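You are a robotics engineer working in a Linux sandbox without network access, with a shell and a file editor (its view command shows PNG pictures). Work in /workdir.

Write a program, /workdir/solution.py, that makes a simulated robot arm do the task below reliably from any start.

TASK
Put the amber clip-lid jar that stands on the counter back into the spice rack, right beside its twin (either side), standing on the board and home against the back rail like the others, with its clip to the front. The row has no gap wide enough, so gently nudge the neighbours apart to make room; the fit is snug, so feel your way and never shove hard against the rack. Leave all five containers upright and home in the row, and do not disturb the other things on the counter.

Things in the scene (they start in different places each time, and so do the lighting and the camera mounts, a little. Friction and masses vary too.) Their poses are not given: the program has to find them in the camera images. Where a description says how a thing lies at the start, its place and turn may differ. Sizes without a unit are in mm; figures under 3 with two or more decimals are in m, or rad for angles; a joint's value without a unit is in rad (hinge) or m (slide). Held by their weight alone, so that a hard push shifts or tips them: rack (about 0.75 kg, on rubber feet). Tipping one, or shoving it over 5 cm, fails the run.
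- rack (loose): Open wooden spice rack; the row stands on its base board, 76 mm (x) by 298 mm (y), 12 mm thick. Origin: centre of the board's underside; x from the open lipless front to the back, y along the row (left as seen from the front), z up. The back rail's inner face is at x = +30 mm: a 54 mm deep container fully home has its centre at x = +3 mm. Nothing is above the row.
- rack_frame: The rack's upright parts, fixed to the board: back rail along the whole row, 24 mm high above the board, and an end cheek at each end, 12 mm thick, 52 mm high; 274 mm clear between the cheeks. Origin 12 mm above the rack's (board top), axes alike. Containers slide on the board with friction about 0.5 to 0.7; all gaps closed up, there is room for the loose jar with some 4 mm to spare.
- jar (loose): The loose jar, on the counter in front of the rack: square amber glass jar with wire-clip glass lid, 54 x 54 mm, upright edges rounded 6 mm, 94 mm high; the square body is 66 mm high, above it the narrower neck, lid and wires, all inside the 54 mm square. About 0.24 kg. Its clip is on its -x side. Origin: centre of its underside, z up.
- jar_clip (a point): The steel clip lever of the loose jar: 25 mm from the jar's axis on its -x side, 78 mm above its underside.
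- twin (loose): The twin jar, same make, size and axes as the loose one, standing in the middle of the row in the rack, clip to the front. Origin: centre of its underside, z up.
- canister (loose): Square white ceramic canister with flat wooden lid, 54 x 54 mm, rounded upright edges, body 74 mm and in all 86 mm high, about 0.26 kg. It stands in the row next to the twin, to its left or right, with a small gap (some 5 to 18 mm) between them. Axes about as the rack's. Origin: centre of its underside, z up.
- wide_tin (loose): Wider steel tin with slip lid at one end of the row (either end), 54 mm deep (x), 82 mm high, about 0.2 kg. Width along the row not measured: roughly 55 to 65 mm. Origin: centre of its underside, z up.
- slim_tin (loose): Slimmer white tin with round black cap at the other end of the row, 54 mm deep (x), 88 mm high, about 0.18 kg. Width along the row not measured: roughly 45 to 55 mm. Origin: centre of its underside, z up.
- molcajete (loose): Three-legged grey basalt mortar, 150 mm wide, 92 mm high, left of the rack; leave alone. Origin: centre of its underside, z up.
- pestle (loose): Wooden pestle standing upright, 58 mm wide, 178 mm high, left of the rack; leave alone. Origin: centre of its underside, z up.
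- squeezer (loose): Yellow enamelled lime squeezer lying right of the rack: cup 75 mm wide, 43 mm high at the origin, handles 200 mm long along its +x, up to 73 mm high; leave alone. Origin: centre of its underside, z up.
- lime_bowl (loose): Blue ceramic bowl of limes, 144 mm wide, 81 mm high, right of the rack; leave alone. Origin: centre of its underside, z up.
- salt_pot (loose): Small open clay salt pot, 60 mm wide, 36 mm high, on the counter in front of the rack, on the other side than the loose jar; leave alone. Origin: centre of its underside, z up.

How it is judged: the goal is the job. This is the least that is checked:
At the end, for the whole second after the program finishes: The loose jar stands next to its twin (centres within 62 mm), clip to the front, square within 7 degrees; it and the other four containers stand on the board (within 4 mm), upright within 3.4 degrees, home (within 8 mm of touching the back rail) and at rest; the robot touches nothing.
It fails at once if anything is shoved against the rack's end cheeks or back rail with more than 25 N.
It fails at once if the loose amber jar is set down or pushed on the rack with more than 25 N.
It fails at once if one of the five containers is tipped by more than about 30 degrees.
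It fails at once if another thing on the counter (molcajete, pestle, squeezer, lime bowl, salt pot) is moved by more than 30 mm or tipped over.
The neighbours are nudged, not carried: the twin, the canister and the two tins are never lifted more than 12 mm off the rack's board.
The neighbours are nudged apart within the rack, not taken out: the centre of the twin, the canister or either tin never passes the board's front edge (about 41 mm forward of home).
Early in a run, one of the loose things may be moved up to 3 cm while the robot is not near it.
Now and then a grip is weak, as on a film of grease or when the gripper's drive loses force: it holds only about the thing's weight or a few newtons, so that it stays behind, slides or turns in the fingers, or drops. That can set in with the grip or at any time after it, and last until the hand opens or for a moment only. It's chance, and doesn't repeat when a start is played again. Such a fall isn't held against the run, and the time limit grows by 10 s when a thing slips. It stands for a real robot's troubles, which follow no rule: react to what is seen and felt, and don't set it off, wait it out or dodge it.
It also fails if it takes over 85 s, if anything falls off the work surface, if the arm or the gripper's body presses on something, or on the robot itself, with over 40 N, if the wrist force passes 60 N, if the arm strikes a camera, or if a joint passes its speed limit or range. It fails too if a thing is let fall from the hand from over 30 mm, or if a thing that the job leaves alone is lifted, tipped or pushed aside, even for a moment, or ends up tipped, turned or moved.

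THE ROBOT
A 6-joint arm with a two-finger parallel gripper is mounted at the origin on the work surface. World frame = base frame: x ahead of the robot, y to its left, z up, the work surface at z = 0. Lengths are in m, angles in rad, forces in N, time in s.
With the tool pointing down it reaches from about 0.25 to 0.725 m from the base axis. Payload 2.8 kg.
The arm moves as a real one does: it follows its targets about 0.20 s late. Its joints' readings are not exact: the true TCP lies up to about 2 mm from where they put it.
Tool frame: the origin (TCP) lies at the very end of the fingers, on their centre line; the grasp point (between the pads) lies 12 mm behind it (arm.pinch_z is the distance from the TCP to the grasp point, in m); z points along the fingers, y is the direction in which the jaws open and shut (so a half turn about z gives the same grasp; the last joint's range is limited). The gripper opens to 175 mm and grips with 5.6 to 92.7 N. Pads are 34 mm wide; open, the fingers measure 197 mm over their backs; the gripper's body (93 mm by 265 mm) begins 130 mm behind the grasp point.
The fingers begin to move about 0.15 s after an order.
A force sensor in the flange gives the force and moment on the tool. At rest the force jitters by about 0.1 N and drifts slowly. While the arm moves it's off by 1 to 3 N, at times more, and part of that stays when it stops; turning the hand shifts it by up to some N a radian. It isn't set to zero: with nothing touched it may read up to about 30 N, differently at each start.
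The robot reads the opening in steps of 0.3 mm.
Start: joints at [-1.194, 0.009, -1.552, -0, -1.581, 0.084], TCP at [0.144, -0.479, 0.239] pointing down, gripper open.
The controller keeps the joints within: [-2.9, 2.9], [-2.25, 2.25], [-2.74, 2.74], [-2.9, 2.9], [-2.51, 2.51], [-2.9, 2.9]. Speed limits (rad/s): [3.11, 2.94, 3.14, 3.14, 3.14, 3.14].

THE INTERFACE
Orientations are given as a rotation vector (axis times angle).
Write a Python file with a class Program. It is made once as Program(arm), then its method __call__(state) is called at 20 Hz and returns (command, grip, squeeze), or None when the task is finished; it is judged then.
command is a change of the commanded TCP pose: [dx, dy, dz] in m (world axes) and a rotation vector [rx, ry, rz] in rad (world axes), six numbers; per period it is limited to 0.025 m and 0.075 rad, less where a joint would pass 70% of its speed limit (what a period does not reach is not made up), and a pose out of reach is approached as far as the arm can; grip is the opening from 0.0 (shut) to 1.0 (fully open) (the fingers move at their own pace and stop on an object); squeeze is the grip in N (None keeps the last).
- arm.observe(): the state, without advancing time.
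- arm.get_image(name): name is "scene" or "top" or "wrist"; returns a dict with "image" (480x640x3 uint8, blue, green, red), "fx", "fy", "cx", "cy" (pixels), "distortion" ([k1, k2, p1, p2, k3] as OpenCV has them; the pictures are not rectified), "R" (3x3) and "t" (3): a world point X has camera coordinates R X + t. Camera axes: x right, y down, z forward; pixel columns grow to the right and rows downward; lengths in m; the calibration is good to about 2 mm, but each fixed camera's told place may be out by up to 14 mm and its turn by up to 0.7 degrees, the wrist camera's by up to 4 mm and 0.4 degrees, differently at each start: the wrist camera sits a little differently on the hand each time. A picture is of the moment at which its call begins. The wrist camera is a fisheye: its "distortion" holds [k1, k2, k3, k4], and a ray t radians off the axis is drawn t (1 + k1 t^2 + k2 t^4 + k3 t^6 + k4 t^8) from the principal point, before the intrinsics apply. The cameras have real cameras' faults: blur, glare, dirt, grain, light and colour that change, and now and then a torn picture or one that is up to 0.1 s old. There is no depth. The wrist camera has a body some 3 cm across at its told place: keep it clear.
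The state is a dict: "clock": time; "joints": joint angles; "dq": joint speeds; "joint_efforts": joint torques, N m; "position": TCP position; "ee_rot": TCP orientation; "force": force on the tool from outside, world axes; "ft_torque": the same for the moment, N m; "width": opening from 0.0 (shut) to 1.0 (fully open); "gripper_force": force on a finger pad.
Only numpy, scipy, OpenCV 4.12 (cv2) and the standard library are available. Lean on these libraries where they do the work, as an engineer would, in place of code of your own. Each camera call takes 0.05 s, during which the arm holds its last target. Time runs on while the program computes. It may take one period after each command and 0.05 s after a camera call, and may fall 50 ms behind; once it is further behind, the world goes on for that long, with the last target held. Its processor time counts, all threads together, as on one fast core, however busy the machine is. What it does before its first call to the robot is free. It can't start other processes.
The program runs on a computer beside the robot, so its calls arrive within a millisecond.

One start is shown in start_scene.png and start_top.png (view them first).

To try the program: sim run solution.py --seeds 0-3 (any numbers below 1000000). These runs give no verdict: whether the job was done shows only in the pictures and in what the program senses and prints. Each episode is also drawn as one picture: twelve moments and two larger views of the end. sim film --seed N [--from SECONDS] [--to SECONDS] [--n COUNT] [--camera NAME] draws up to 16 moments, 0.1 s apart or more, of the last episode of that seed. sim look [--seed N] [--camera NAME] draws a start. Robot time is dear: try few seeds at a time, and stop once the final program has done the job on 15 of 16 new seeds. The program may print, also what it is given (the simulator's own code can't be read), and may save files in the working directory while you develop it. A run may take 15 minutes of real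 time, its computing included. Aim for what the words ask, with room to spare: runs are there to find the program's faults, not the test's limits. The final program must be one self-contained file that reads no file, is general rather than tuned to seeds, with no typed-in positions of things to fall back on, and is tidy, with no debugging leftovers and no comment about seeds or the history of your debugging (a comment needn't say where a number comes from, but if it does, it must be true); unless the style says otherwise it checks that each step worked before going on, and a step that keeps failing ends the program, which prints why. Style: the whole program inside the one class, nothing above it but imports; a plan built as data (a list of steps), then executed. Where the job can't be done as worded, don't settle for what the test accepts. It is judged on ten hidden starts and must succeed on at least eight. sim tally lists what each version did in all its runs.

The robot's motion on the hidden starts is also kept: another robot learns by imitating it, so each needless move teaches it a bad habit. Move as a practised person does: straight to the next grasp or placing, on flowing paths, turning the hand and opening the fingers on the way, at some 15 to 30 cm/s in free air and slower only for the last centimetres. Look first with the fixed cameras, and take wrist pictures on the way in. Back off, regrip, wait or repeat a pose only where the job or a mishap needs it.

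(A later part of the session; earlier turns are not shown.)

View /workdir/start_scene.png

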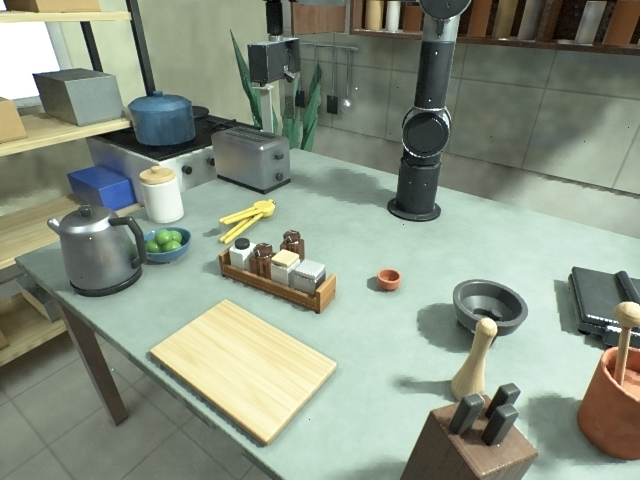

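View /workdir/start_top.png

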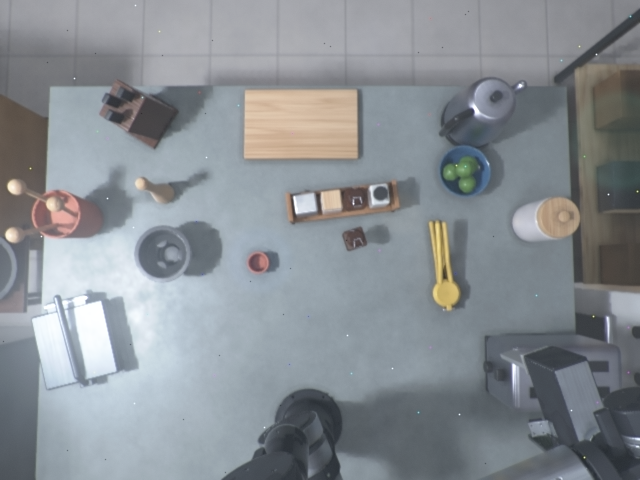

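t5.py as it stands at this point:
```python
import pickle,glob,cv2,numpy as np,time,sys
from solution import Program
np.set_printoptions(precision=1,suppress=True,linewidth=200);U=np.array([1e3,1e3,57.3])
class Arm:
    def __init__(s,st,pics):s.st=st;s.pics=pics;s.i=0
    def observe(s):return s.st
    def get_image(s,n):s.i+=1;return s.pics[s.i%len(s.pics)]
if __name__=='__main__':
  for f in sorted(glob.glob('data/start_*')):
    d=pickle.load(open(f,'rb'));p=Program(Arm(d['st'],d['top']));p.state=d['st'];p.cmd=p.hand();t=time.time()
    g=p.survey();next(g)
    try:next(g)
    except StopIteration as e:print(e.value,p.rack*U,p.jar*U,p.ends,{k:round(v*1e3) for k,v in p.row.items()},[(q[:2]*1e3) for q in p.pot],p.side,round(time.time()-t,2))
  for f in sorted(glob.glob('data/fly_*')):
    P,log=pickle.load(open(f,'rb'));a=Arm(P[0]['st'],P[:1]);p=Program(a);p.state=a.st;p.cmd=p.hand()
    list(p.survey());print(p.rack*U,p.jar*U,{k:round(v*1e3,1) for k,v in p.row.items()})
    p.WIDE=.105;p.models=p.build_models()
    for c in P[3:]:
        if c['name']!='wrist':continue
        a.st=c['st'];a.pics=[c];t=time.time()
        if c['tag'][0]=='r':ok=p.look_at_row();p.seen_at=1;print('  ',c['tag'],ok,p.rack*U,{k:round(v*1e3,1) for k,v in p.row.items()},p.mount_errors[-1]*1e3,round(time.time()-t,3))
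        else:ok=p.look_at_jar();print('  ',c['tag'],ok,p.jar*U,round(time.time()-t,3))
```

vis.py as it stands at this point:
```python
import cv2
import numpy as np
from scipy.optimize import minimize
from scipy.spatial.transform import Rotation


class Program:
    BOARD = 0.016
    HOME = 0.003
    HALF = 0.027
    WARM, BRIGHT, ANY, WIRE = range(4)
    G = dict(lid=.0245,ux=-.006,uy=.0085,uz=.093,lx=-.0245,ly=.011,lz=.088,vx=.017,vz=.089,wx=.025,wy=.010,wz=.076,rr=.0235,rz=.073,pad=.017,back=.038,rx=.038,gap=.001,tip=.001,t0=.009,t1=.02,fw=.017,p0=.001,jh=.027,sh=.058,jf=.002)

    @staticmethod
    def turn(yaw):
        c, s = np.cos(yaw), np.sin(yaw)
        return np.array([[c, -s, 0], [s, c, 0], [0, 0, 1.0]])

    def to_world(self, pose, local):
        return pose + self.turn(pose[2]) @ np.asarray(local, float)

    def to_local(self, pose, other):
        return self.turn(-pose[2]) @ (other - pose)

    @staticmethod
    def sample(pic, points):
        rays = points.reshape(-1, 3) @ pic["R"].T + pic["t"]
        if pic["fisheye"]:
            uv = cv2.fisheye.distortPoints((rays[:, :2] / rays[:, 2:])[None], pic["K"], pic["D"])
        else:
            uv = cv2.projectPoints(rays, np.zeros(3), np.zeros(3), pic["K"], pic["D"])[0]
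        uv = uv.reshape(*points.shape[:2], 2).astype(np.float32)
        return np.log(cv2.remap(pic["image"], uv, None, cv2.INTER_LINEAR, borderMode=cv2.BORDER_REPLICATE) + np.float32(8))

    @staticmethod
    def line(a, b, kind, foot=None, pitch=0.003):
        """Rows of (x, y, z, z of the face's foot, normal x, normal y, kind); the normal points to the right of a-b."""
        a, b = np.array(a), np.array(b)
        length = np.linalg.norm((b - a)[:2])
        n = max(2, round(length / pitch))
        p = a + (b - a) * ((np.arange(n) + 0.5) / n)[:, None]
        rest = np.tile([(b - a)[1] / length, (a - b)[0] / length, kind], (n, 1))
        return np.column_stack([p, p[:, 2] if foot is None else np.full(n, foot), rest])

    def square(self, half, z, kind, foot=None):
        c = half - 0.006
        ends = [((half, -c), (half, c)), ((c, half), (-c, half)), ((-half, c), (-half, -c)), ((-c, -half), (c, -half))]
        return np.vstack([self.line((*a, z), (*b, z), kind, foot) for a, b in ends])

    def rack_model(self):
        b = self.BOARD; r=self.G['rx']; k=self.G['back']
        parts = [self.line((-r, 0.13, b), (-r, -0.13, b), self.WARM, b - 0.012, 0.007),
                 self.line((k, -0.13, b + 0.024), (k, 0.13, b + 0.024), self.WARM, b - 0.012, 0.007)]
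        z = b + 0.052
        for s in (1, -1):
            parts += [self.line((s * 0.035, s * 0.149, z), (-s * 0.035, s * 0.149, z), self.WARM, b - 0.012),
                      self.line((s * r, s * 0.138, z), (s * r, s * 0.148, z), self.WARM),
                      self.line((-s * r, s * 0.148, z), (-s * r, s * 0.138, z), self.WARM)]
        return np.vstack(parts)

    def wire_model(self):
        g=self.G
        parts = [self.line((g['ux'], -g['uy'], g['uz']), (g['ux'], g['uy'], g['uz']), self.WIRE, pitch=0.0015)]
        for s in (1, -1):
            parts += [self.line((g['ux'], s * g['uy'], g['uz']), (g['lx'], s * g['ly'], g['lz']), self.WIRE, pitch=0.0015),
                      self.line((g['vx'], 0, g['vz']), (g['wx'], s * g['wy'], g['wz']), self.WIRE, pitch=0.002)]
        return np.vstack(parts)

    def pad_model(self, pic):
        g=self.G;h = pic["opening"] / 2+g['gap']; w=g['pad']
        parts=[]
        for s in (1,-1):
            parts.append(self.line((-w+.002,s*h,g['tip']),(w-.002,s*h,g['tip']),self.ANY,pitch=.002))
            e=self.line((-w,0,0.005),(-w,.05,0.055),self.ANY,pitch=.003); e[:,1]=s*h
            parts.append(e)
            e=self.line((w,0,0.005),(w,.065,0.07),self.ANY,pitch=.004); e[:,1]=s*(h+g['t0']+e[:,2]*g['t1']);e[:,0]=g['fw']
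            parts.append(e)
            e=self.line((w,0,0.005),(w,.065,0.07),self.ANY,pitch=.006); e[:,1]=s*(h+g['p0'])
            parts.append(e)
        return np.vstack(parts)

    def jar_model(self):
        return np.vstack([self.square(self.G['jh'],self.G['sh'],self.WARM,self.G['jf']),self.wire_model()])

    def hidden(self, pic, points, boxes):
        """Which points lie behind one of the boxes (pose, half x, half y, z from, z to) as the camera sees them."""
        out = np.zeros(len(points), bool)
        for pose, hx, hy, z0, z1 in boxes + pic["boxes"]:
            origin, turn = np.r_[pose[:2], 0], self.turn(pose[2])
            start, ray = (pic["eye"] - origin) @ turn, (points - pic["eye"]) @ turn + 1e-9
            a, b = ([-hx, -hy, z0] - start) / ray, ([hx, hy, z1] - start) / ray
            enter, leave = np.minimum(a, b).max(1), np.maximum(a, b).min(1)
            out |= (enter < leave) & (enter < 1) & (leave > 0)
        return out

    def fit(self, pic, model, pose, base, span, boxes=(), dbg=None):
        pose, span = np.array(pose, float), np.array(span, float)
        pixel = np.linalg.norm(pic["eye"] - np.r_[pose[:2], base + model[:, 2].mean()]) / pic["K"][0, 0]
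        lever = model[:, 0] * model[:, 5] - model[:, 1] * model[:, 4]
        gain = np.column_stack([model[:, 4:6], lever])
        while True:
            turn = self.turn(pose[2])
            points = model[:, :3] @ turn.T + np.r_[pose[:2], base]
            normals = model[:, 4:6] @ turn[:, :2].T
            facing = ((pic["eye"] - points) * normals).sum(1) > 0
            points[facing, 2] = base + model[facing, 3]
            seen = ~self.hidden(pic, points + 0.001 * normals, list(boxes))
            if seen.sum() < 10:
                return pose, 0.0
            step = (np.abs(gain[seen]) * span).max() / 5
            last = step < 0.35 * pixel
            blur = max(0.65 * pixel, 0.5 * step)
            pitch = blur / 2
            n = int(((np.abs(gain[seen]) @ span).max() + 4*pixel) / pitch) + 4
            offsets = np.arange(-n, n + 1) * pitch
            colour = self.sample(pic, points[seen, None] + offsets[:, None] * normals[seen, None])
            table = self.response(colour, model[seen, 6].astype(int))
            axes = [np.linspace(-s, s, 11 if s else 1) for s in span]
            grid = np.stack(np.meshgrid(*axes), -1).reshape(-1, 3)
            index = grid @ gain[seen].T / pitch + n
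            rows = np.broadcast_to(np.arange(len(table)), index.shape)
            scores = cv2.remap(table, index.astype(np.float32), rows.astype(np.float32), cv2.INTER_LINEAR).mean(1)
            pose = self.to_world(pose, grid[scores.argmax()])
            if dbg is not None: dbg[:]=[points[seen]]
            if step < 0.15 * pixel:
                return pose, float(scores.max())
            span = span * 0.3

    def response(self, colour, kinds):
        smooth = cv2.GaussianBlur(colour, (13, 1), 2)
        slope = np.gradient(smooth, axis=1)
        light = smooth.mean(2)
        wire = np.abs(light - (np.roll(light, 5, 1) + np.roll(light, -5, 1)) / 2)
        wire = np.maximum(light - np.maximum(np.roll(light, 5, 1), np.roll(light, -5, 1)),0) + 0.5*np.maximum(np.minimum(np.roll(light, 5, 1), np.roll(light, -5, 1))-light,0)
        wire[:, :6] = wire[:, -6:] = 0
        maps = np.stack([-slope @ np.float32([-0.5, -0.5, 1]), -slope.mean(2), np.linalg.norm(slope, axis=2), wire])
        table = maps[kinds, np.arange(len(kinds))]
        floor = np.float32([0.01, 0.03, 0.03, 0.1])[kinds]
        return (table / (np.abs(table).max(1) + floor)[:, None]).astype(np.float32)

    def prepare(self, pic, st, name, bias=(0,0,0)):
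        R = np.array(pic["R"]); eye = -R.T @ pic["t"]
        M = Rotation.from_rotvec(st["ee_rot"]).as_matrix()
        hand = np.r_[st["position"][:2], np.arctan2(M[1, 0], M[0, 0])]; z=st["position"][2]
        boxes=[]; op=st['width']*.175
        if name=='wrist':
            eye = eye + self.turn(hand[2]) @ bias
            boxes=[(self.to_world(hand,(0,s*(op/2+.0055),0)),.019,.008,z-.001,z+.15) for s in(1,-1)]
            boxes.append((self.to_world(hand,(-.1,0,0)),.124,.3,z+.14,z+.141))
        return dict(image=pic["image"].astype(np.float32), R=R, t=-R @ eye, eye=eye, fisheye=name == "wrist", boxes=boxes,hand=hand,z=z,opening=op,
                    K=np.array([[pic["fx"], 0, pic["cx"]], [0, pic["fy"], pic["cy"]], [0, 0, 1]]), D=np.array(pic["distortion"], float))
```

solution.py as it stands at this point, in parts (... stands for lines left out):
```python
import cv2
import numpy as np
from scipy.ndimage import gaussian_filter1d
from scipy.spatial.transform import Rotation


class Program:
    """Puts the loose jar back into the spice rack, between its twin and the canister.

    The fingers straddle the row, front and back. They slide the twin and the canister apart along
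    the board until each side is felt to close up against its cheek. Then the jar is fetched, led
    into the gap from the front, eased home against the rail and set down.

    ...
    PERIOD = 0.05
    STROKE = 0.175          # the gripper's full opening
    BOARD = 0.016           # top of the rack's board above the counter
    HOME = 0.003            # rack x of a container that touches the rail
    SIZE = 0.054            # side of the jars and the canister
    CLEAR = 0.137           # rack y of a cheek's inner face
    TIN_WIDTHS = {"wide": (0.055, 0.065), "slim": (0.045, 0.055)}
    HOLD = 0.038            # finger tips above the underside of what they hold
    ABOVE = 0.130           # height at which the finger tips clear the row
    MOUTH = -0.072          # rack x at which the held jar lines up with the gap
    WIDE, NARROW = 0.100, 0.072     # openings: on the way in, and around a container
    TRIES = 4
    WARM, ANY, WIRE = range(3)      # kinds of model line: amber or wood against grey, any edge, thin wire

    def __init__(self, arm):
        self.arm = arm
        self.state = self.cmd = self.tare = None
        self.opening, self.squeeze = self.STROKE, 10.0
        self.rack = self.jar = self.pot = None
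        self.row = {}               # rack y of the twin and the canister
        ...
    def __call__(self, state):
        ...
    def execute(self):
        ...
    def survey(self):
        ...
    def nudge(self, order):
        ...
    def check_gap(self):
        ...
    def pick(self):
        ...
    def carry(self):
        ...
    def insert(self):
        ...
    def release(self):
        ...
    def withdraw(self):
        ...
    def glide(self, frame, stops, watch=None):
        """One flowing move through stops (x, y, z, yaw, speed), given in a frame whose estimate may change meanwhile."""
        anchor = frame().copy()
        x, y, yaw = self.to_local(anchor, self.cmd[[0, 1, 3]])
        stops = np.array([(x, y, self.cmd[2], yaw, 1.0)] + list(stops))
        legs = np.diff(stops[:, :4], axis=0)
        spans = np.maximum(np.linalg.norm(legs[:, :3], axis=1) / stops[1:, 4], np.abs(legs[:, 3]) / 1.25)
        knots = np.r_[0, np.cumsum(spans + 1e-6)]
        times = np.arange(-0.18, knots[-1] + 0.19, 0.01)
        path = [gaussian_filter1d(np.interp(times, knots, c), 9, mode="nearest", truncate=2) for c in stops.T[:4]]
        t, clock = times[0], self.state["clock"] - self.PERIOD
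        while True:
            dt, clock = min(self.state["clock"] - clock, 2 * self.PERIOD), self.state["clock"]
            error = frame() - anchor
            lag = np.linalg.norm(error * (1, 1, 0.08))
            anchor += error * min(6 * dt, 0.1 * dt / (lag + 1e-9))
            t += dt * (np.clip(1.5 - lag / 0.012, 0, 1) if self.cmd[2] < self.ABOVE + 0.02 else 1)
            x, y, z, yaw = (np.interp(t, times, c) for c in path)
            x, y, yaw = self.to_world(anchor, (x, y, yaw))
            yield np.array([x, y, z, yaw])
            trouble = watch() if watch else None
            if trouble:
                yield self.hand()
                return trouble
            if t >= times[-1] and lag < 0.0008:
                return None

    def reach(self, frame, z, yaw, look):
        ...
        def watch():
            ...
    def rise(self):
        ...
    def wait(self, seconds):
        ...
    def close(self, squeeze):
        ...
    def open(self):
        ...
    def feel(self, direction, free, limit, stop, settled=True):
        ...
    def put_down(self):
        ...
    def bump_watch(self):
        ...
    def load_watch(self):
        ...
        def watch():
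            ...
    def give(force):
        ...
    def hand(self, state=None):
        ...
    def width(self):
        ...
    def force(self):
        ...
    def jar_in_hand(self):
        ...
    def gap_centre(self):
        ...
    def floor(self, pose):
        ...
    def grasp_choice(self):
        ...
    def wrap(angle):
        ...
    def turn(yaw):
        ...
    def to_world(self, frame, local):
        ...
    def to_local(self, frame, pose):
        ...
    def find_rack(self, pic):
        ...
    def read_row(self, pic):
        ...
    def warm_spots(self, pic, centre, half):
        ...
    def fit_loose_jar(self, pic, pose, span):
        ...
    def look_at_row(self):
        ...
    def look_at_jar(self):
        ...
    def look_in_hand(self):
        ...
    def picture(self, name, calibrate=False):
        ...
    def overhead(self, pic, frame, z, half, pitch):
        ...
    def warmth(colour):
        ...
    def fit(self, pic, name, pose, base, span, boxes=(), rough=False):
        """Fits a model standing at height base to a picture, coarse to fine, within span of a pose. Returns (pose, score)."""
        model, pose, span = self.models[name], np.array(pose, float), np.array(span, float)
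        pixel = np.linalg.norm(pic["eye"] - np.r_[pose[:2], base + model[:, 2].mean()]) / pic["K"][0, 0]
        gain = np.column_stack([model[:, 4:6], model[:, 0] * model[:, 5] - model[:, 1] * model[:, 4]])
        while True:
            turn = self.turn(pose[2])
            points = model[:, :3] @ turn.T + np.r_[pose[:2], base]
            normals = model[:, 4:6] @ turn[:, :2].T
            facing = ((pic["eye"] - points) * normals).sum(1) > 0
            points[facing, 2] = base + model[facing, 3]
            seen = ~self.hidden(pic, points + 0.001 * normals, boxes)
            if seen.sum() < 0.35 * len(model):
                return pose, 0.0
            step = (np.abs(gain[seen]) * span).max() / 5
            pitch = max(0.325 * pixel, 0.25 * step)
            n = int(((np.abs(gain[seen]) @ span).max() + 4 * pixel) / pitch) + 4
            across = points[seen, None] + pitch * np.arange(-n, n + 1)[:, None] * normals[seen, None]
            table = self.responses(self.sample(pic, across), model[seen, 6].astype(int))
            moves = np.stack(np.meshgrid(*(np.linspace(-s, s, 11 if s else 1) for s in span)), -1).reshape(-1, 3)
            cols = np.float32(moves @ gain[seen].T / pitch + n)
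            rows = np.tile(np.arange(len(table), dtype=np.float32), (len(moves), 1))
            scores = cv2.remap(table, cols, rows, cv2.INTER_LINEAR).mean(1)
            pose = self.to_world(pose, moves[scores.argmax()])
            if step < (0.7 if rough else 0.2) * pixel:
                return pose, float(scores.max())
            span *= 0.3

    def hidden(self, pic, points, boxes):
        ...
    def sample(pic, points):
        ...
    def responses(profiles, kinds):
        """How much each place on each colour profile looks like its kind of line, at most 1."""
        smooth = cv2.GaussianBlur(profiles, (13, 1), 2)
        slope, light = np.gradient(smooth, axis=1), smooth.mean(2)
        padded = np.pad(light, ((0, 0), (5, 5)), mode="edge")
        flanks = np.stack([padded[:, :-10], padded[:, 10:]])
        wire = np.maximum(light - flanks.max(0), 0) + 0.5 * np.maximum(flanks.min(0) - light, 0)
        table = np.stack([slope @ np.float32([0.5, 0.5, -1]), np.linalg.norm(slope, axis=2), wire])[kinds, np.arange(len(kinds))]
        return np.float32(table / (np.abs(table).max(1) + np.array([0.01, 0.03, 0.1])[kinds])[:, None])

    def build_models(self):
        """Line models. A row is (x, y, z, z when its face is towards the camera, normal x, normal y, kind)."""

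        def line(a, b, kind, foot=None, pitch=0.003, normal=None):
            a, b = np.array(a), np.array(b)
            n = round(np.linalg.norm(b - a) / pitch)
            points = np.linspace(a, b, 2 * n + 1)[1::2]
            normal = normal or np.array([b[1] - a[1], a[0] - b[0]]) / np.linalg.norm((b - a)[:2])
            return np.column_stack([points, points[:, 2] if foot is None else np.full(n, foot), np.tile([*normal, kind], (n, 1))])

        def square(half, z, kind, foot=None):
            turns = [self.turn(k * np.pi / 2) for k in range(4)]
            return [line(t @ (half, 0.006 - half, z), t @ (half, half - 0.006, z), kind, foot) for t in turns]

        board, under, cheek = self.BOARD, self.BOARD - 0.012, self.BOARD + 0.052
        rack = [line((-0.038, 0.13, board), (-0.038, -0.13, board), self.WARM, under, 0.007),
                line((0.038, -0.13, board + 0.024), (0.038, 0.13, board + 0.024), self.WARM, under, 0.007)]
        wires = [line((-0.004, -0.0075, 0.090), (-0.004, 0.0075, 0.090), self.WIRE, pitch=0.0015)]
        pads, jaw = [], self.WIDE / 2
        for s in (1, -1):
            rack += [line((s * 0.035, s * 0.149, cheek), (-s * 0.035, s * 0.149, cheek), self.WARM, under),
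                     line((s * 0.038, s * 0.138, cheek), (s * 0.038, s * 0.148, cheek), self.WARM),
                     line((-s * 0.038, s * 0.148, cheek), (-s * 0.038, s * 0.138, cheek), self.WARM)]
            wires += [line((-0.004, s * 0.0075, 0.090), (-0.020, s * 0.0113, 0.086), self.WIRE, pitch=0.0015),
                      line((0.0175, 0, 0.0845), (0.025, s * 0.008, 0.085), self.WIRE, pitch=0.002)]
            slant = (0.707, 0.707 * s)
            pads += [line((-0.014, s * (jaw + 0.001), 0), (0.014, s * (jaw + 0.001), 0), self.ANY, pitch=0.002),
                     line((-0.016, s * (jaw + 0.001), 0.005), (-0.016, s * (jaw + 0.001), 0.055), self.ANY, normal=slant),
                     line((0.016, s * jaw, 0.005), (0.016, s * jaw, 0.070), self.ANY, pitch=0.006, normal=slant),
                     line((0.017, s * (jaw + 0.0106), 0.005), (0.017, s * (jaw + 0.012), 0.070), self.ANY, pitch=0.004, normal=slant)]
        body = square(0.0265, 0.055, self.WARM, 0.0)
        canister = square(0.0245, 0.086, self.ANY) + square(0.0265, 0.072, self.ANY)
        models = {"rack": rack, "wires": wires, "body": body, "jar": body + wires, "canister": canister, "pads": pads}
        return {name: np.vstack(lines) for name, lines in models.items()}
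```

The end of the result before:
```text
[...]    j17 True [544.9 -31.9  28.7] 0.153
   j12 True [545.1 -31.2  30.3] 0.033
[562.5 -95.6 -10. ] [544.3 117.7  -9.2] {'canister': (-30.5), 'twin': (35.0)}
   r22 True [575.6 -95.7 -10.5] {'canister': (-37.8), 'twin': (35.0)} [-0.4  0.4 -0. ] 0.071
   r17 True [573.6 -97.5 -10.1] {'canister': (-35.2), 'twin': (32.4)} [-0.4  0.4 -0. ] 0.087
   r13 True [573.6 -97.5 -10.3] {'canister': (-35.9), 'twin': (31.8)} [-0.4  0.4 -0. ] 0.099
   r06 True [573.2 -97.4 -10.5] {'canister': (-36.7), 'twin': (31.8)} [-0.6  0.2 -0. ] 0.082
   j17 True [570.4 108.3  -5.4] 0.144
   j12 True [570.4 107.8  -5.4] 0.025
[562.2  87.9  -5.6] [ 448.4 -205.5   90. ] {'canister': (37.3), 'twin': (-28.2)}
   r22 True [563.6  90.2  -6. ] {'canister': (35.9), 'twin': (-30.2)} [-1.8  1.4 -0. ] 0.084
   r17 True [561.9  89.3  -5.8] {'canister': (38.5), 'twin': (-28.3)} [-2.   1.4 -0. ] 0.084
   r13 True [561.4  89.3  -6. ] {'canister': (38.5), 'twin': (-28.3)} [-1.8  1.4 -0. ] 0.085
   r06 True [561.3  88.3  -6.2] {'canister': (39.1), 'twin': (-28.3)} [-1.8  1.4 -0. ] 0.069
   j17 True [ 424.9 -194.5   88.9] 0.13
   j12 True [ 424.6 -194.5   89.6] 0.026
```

```bash
cd /workdir; python3 - <<'E'
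s=open('solution.py').read()
def rep(a,b):
    global s
    assert s.count(a)==1,a
    s=s.replace(a,b)
rep("""    WARM, ANY, WIRE = range(3)      # kinds of model line: amber or wood against grey, any edge, thin wire
""","""    WARM, BRIGHT, ANY, WIRE = range(4)      # kinds of model line: redder inside, brighter inside, any edge, thin wire
""")
rep("""        while True:
            turn = self.turn(pose[2])
""","""        facing = np.sign(((self.to_local(pose, pic["eye"])[:2] - model[:, :2]) * model[:, 4:6]).sum(1))
        model, gain = model[model[:, 3] * facing >= 0], gain[model[:, 3] * facing >= 0]
        while True:
            turn = self.turn(pose[2])
""")
rep("""            facing = ((pic["eye"] - points) * normals).sum(1) > 0
            points[facing, 2] = base + model[facing, 3]
""","")
rep("np.stack([slope @ np.float32([0.5, 0.5, -1]), np.linalg.norm(slope, axis=2), wire])[kinds, np.arange(len(kinds))]","np.stack([slope @ np.float32([0.5, 0.5, -1]), -slope.mean(2), np.linalg.norm(slope, axis=2), wire])\n        table = table[kinds, np.arange(len(kinds))]")
rep("[0.01, 0.03, 0.1]","[0.01, 0.03, 0.03, 0.1]")
a=s.index("    def build_models")
s=s[:a]+'''    def build_models(self):
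        """Line models of the things. A row is (x, y, z, when, normal x, normal y, kind).

        A line counts when its face is towards the camera (when = 1), turned away (-1), or always (0).
        """

        def line(a, b, kind, when=0, pitch=0.003, normal=None):
            a, b = np.array(a), np.array(b)
            n = round(np.linalg.norm(b - a) / pitch)
            normal = normal or np.array([b[1] - a[1], a[0] - b[0]]) / np.linalg.norm((b - a)[:2])
            return np.column_stack([np.linspace(a, b, 2 * n + 1)[1::2], np.tile([when, *normal, kind], (n, 1))])

        def outline(a, b, top, pitch):
            """The silhouette of an upright wooden face of the rack: its top edge, or its foot if the face shows."""
            return [line((*a, z), (*b, z), self.WARM, when, pitch) for z, when in ((top, -1), (self.BOARD - 0.012, 1))]

        def square(half, z, kind, when):
            turns = [self.turn(k * np.pi / 2) for k in range(4)]
            return [line(t @ (half, 0.006 - half, z), t @ (half, half - 0.006, z), kind, when) for t in turns]

        cheek, jaw = self.BOARD + 0.052, self.WIDE / 2
        rack = outline((-0.038, 0.13), (-0.038, -0.13), self.BOARD, 0.007)
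        rack += outline((0.038, -0.13), (0.038, 0.13), self.BOARD + 0.024, 0.007)
        wires = [line((-0.004, -0.0075, 0.090), (-0.004, 0.0075, 0.090), self.WIRE, pitch=0.0015)]
        pads = []
        for s in (1, -1):
            rack += outline((s * 0.035, s * 0.149), (-s * 0.035, s * 0.149), cheek, 0.003)
            rack += [line((s * 0.038, s * 0.138, cheek), (s * 0.038, s * 0.148, cheek), self.WARM),
                     line((-s * 0.038, s * 0.148, cheek), (-s * 0.038, s * 0.138, cheek), self.WARM)]
            wires += [line((-0.004, s * 0.0075, 0.090), (-0.020, s * 0.0113, 0.086), self.WIRE, pitch=0.0015),
                      line((0.0175, 0, 0.0845), (0.025, s * 0.008, 0.085), self.WIRE, pitch=0.002)]
            slant = (0.707, 0.707 * s)
            pads += [line((-0.014, s * (jaw + 0.001), 0), (0.014, s * (jaw + 0.001), 0), self.ANY, pitch=0.002),
                     line((-0.016, s * (jaw + 0.001), 0.005), (-0.016, s * (jaw + 0.001), 0.055), self.ANY, normal=slant),
                     line((0.016, s * jaw, 0.005), (0.016, s * jaw, 0.070), self.ANY, pitch=0.006, normal=slant),
                     line((0.017, s * (jaw + 0.0106), 0.005), (0.017, s * (jaw + 0.012), 0.070), self.ANY, pitch=0.004, normal=slant)]
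        body = square(0.0265, 0.055, self.WARM, -1) + square(0.0265, 0.0, self.WARM, 1)
        canister = square(0.0255, 0.082, self.BRIGHT, -1) + square(0.0265, 0.072, self.BRIGHT, 1) + square(0.0245, 0.078, self.WARM, 1)
        models = {"rack": rack, "wires": wires, "body": body, "jar": body + wires, "canister": canister, "pads": pads}
        return {name: np.vstack(lines) for name, lines in models.items()}
'''
rep("np.linspace(-s, s, 11 if s else 1)","np.linspace(-s, s, 9 if s else 1)")
rep("span).max() / 5","span).max() / 4")
rep("span *= 0.3","span *= 0.33")
open('solution.py','w').write(s)
E
OMP_NUM_THREADS=1 python3 t5.py | sed 's/np.float64//g'
cat > mkdev.py <<'E'
s=open('solution.py').read().replace('class Program:','class Base:')
s+='''

import pickle,time,os
class Program(Base):
    def __init__(s,arm):
        s.log=[];s.pics=[];s.fits=[];s.tag='';s.id=None
        class A:
            def observe(_):
                s.obs=arm.observe();return s.obs
            def get_image(_,n):
                c=arm.get_image(n);s.pics.append(dict(c,name=n,st=s.obs,tag=s.tag));return c
        Base.__init__(s,A())
        def wrapf(name,f):
            def g(*a):
                s.tag=name;r=yield from f(*a)
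                print('  %.2f %s -> %s | rack %s row %s jar %s held %s'%(s.state['clock'],name,r,np.round(s.rack*[1e3,1e3,57.3],1),{k[0]:round(float(v)*1e3,1) for k,v in s.row.items()},np.round(s.to_local(s.rack,s.jar)*[1e3,1e3,57.3],1),None if s.held is None else np.round(s.held[:2]*1e3,1)))
                return r
            return g
        s.plan=[(n,wrapf(n,f),a,r) for n,f,a,r in s.plan]
    def feel(s,d,free,limit,stop,*a,**k):
        r=yield from Base.feel(s,d,free,limit,stop,*a,**k)
        h=s.hand();print('     feel',np.round(d,1),'free %.1f limit %.1f'%(free*1e3,limit*1e3),r[0],'%.1f'%(r[1]*1e3),'at',np.round(s.to_local(s.rack,h[[0,1,3]])[:2]*1e3,1),'z-hang %.1f'%((h[2]-s.hang)*1e3))
        return r
    def fit(s,pic,name,pose,base,span,*a,**k):
        r=Base.fit(s,pic,name,pose,base,span,*a,**k);s.fits.append((len(s.pics)-1,name,r[0].copy(),r[1],base,pic['eye'].copy()));return r
    def __call__(s,st):
        r=Base.__call__(s,st)
        s.log.append(dict(st,cmd=s.cmd.copy(),tag=s.tag,rack=None if s.rack is None else s.rack.copy(),op=s.opening))
        if r is None:
            for n in('wrist','top','scene'):s.tag='end';s.picture(n)
            f='data/run_%d.pkl'%(time.time()*1000%1e9);print(f,'mount',np.round(np.array(s.mount_errors)[:,:2]*1e3,1).tolist(),s.side,s.ends)
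            pickle.dump((s.pics,s.log,s.fits),open(f,'wb'))
        return r
'''
open('dev.py','w').write(s)
E
```

```text
None [ 661.7 -163.9    1.9] [468.1  11.9 257.1] {1: ('twin', 'wide'), -1: ('canister', 'slim')} {'canister': -34, 'twin': 31} [array([ 528.7, -199.9]), array([ 510.7, -463.9])] 1 0.67
None [621.5 179.    9.7] [511.1  -1.4  31.4] {1: ('twin', 'wide'), -1: ('canister', 'slim')} {'canister': -34, 'twin': 31} [array([380.5, 185. ]), array([641.5, 458. ])] -1 0.55
None [ 590.2 -107.1   -9.7] [557.9 185.   82.9] {1: ('canister', 'slim'), -1: ('twin', 'wide')} {'canister': 34, 'twin': -32} [array([ 403.2, -167.1]), array([ 553.2, -344.1])] -1 0.5
None [600.1 -82.5 -11.8] [ 434.3 -139.1   58.6] {1: ('canister', 'wide'), -1: ('twin', 'slim')} {'canister': 32, 'twin': -34} [array([455.1, 157.5]), array([ 578.1, -442.5]), array([ 398.1, -433.5])] -1 0.58
None [562.  -95.3 -10. ] [544.5 118.1  -8.6] {1: ('twin', 'slim'), -1: ('canister', 'wide')} {'canister': -32, 'twin': 34} [array([ 435. , -167.3]), array([ 507. , -371.3])] -1 0.51
None [562.5  88.2  -5.8] [ 448.5 -205.3   90. ] {1: ('canister', 'wide'), -1: ('twin', 'slim')} {'canister': 36, 'twin': -30} [array([441.5, 166.2]), array([645.5, 388.2])] -1 0.57
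None [ 617.9 -103.6   -2.8] [448.9 114.   51.4] {1: ('canister', 'slim'), -1: ('twin', 'wide')} {'canister': 36, 'twin': -30} [array([ 388.9, -184.6]), array([ 574.9, -367.6]), array([ 397.9, -343.6])] -1 0.8
None [650.8 111.   -5.3] [544.5 -99.6  15.8] {1: ('twin', 'wide'), -1: ('canister', 'slim')} {'canister': -32, 'twin': 33} [array([454.8, 153. ]), array([646.8, 336. ])] -1 0.64
[ 661.7 -164.2    1.9] [468.1  11.6 257.1] {'canister': (-33.7), 'twin': (31.8)}
   r22 True [ 662.6 -150.3    0.8] {'canister': (-32.0), 'twin': (31.8)} [ 0.4  0.4 -0. ] 0.062
   r17 True [ 660.5 -153.7    0.9] {'canister': (-37.0), 'twin': (34.0)} [ 0.2  0.2 -0. ] 0.072
   r13 True [ 659.8 -154.4    0.9] {'canister': (-35.9), 'twin': (34.0)} [ 0.2  0.2 -0. ] 0.072
   r06 True [ 659.1 -154.4    1.1] {'canister': (-36.2), 'twin': (34.0)} [ 0.4  0.4 -0. ] 0.068
   j17 True [ 488.5   13.3 -102.9] 0.128
   j12 True [ 488.5   13.3 -102.9] 0.03
[600.1 -82.5 -11.8] [ 434.3 -139.1   58.6] {'canister': (31.6), 'twin': (-33.9)}
   r22 True [594.1 -84.  -11.2] {'canister': (31.6), 'twin': (-29.8)} [ 3.5  1.8 -0. ] 0.068
   r17 True [592.9 -83.1 -11.7] {'canister': (34.1), 'twin': (-30.6)} [ 2.9  1.2 -0. ] 0.077
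   r13 True [592.9 -83.1 -11.7] {'canister': (27.4), 'twin': (-30.6)} [ 2.7  1.4 -0. ] 0.074
   r06 True [592.2 -83.1 -11.9] {'canister': (27.7), 'twin': (-30.6)} [ 2.7  1.4 -0. ] 0.094
   j17 True [ 430.  -157.7   58.6] 0.124
   j12 True [ 430.2 -157.8   57.7] 0.03
[ 590.2 -107.1   -9.7] [557.8 184.9  81.4] {'canister': (33.7), 'twin': (-31.8)}
   r22 True [ 579.2 -108.   -10.3] {'canister': (32.1), 'twin': (-32.6)} [ 3.5  1.2 -0. ] 0.097
   r17 True [ 577.  -109.   -10.3] {'canister': (36.2), 'twin': (-31.0)} [ 3.5  1.2 -0. ] 0.08
   r13 True [ 577.  -109.   -10.3] {'canister': (35.7), 'twin': (-31.0)} [ 3.7  1.  -0. ] 0.077
   r06 True [ 576.4 -109.6  -10.5] {'canister': (35.5), 'twin': (-31.0)} [ 3.7  1.  -0. ] 0.069
   j17 True [558.6 190.1  82.1] 0.046
   j12 True [558.6 190.1  82.1] 0.025
[621.5 179.    9.7] [511.7  -1.6  30. ] {'canister': (-34.4), 'twin': (31.1)}
   r22 True [634.  162.5   9.9] {'canister': (-35.3), 'twin': (33.6)} [ 2.3 -2.3 -0. ] 0.091
   r17 True [632.7 162.2   9.6] {'canister': (-33.6), 'twin': (33.8)} [ 2.3 -2.3 -0. ] 0.075
   r13 True [632.8 161.6   9.6] {'canister': (-32.8), 'twin': (34.7)} [ 2.3 -2.3 -0. ] 0.076
   r06 True [632.8 161.6   9.3] {'canister': (-32.8), 'twin': (34.7)} [ 2.1 -2.5 -0. ] 0.065
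   j17 True [545.  -31.7  28.6] 0.107
   j12 True [544.6 -31.1  30.7] 0.026
[562.  -95.3 -10. ] [544.5 118.1  -8.6] {'canister': (-31.6), 'twin': (33.9)}
   r22 True [575.9 -95.9 -10.6] {'canister': (-29.9), 'twin': (33.9)} [-0.6  0.6 -0. ] 0.054
   r17 True [573.6 -97.5 -10. ] {'canister': (-35.7), 'twin': (33.1)} [-0.6  0.6 -0. ] 0.073
   r13 True [573.6 -97.5 -10.3] {'canister': (-35.7), 'twin': (32.3)} [-0.6  0.6 -0. ] 0.07
   r06 True [573.  -96.8 -10.2] {'canister': (-37.1), 'twin': (32.3)} [-0.6  0.  -0. ] 0.056
   j17 True [570.6 108.1  -5.7] 0.096
   j12 True [570.6 108.1  -5.7] 0.021
[562.5  88.2  -5.5] [ 448.  -205.3   91.4] {'canister': (35.9), 'twin': (-29.6)}
   r22 True [564.   89.8  -5.8] {'canister': (34.1), 'twin': (-29.7)} [-2.1  1.4 -0. ] 0.076
   r17 True [561.8  89.4  -5.9] {'canister': (37.5), 'twin': (-28.9)} [-1.9  1.6 -0. ] 0.065
   r13 True [561.1  89.5  -5.9] {'canister': (37.7), 'twin': (-28.9)} [-1.9  1.6 -0. ] 0.068
   r06 True [561.2  88.3  -6.1] {'canister': (38.6), 'twin': (-28.9)} [-1.9  1.4 -0. ] 0.061
   j17 True [ 424.7 -195.    90. ] 0.106
   j12 True [ 424.7 -195.    90. ] 0.022
```

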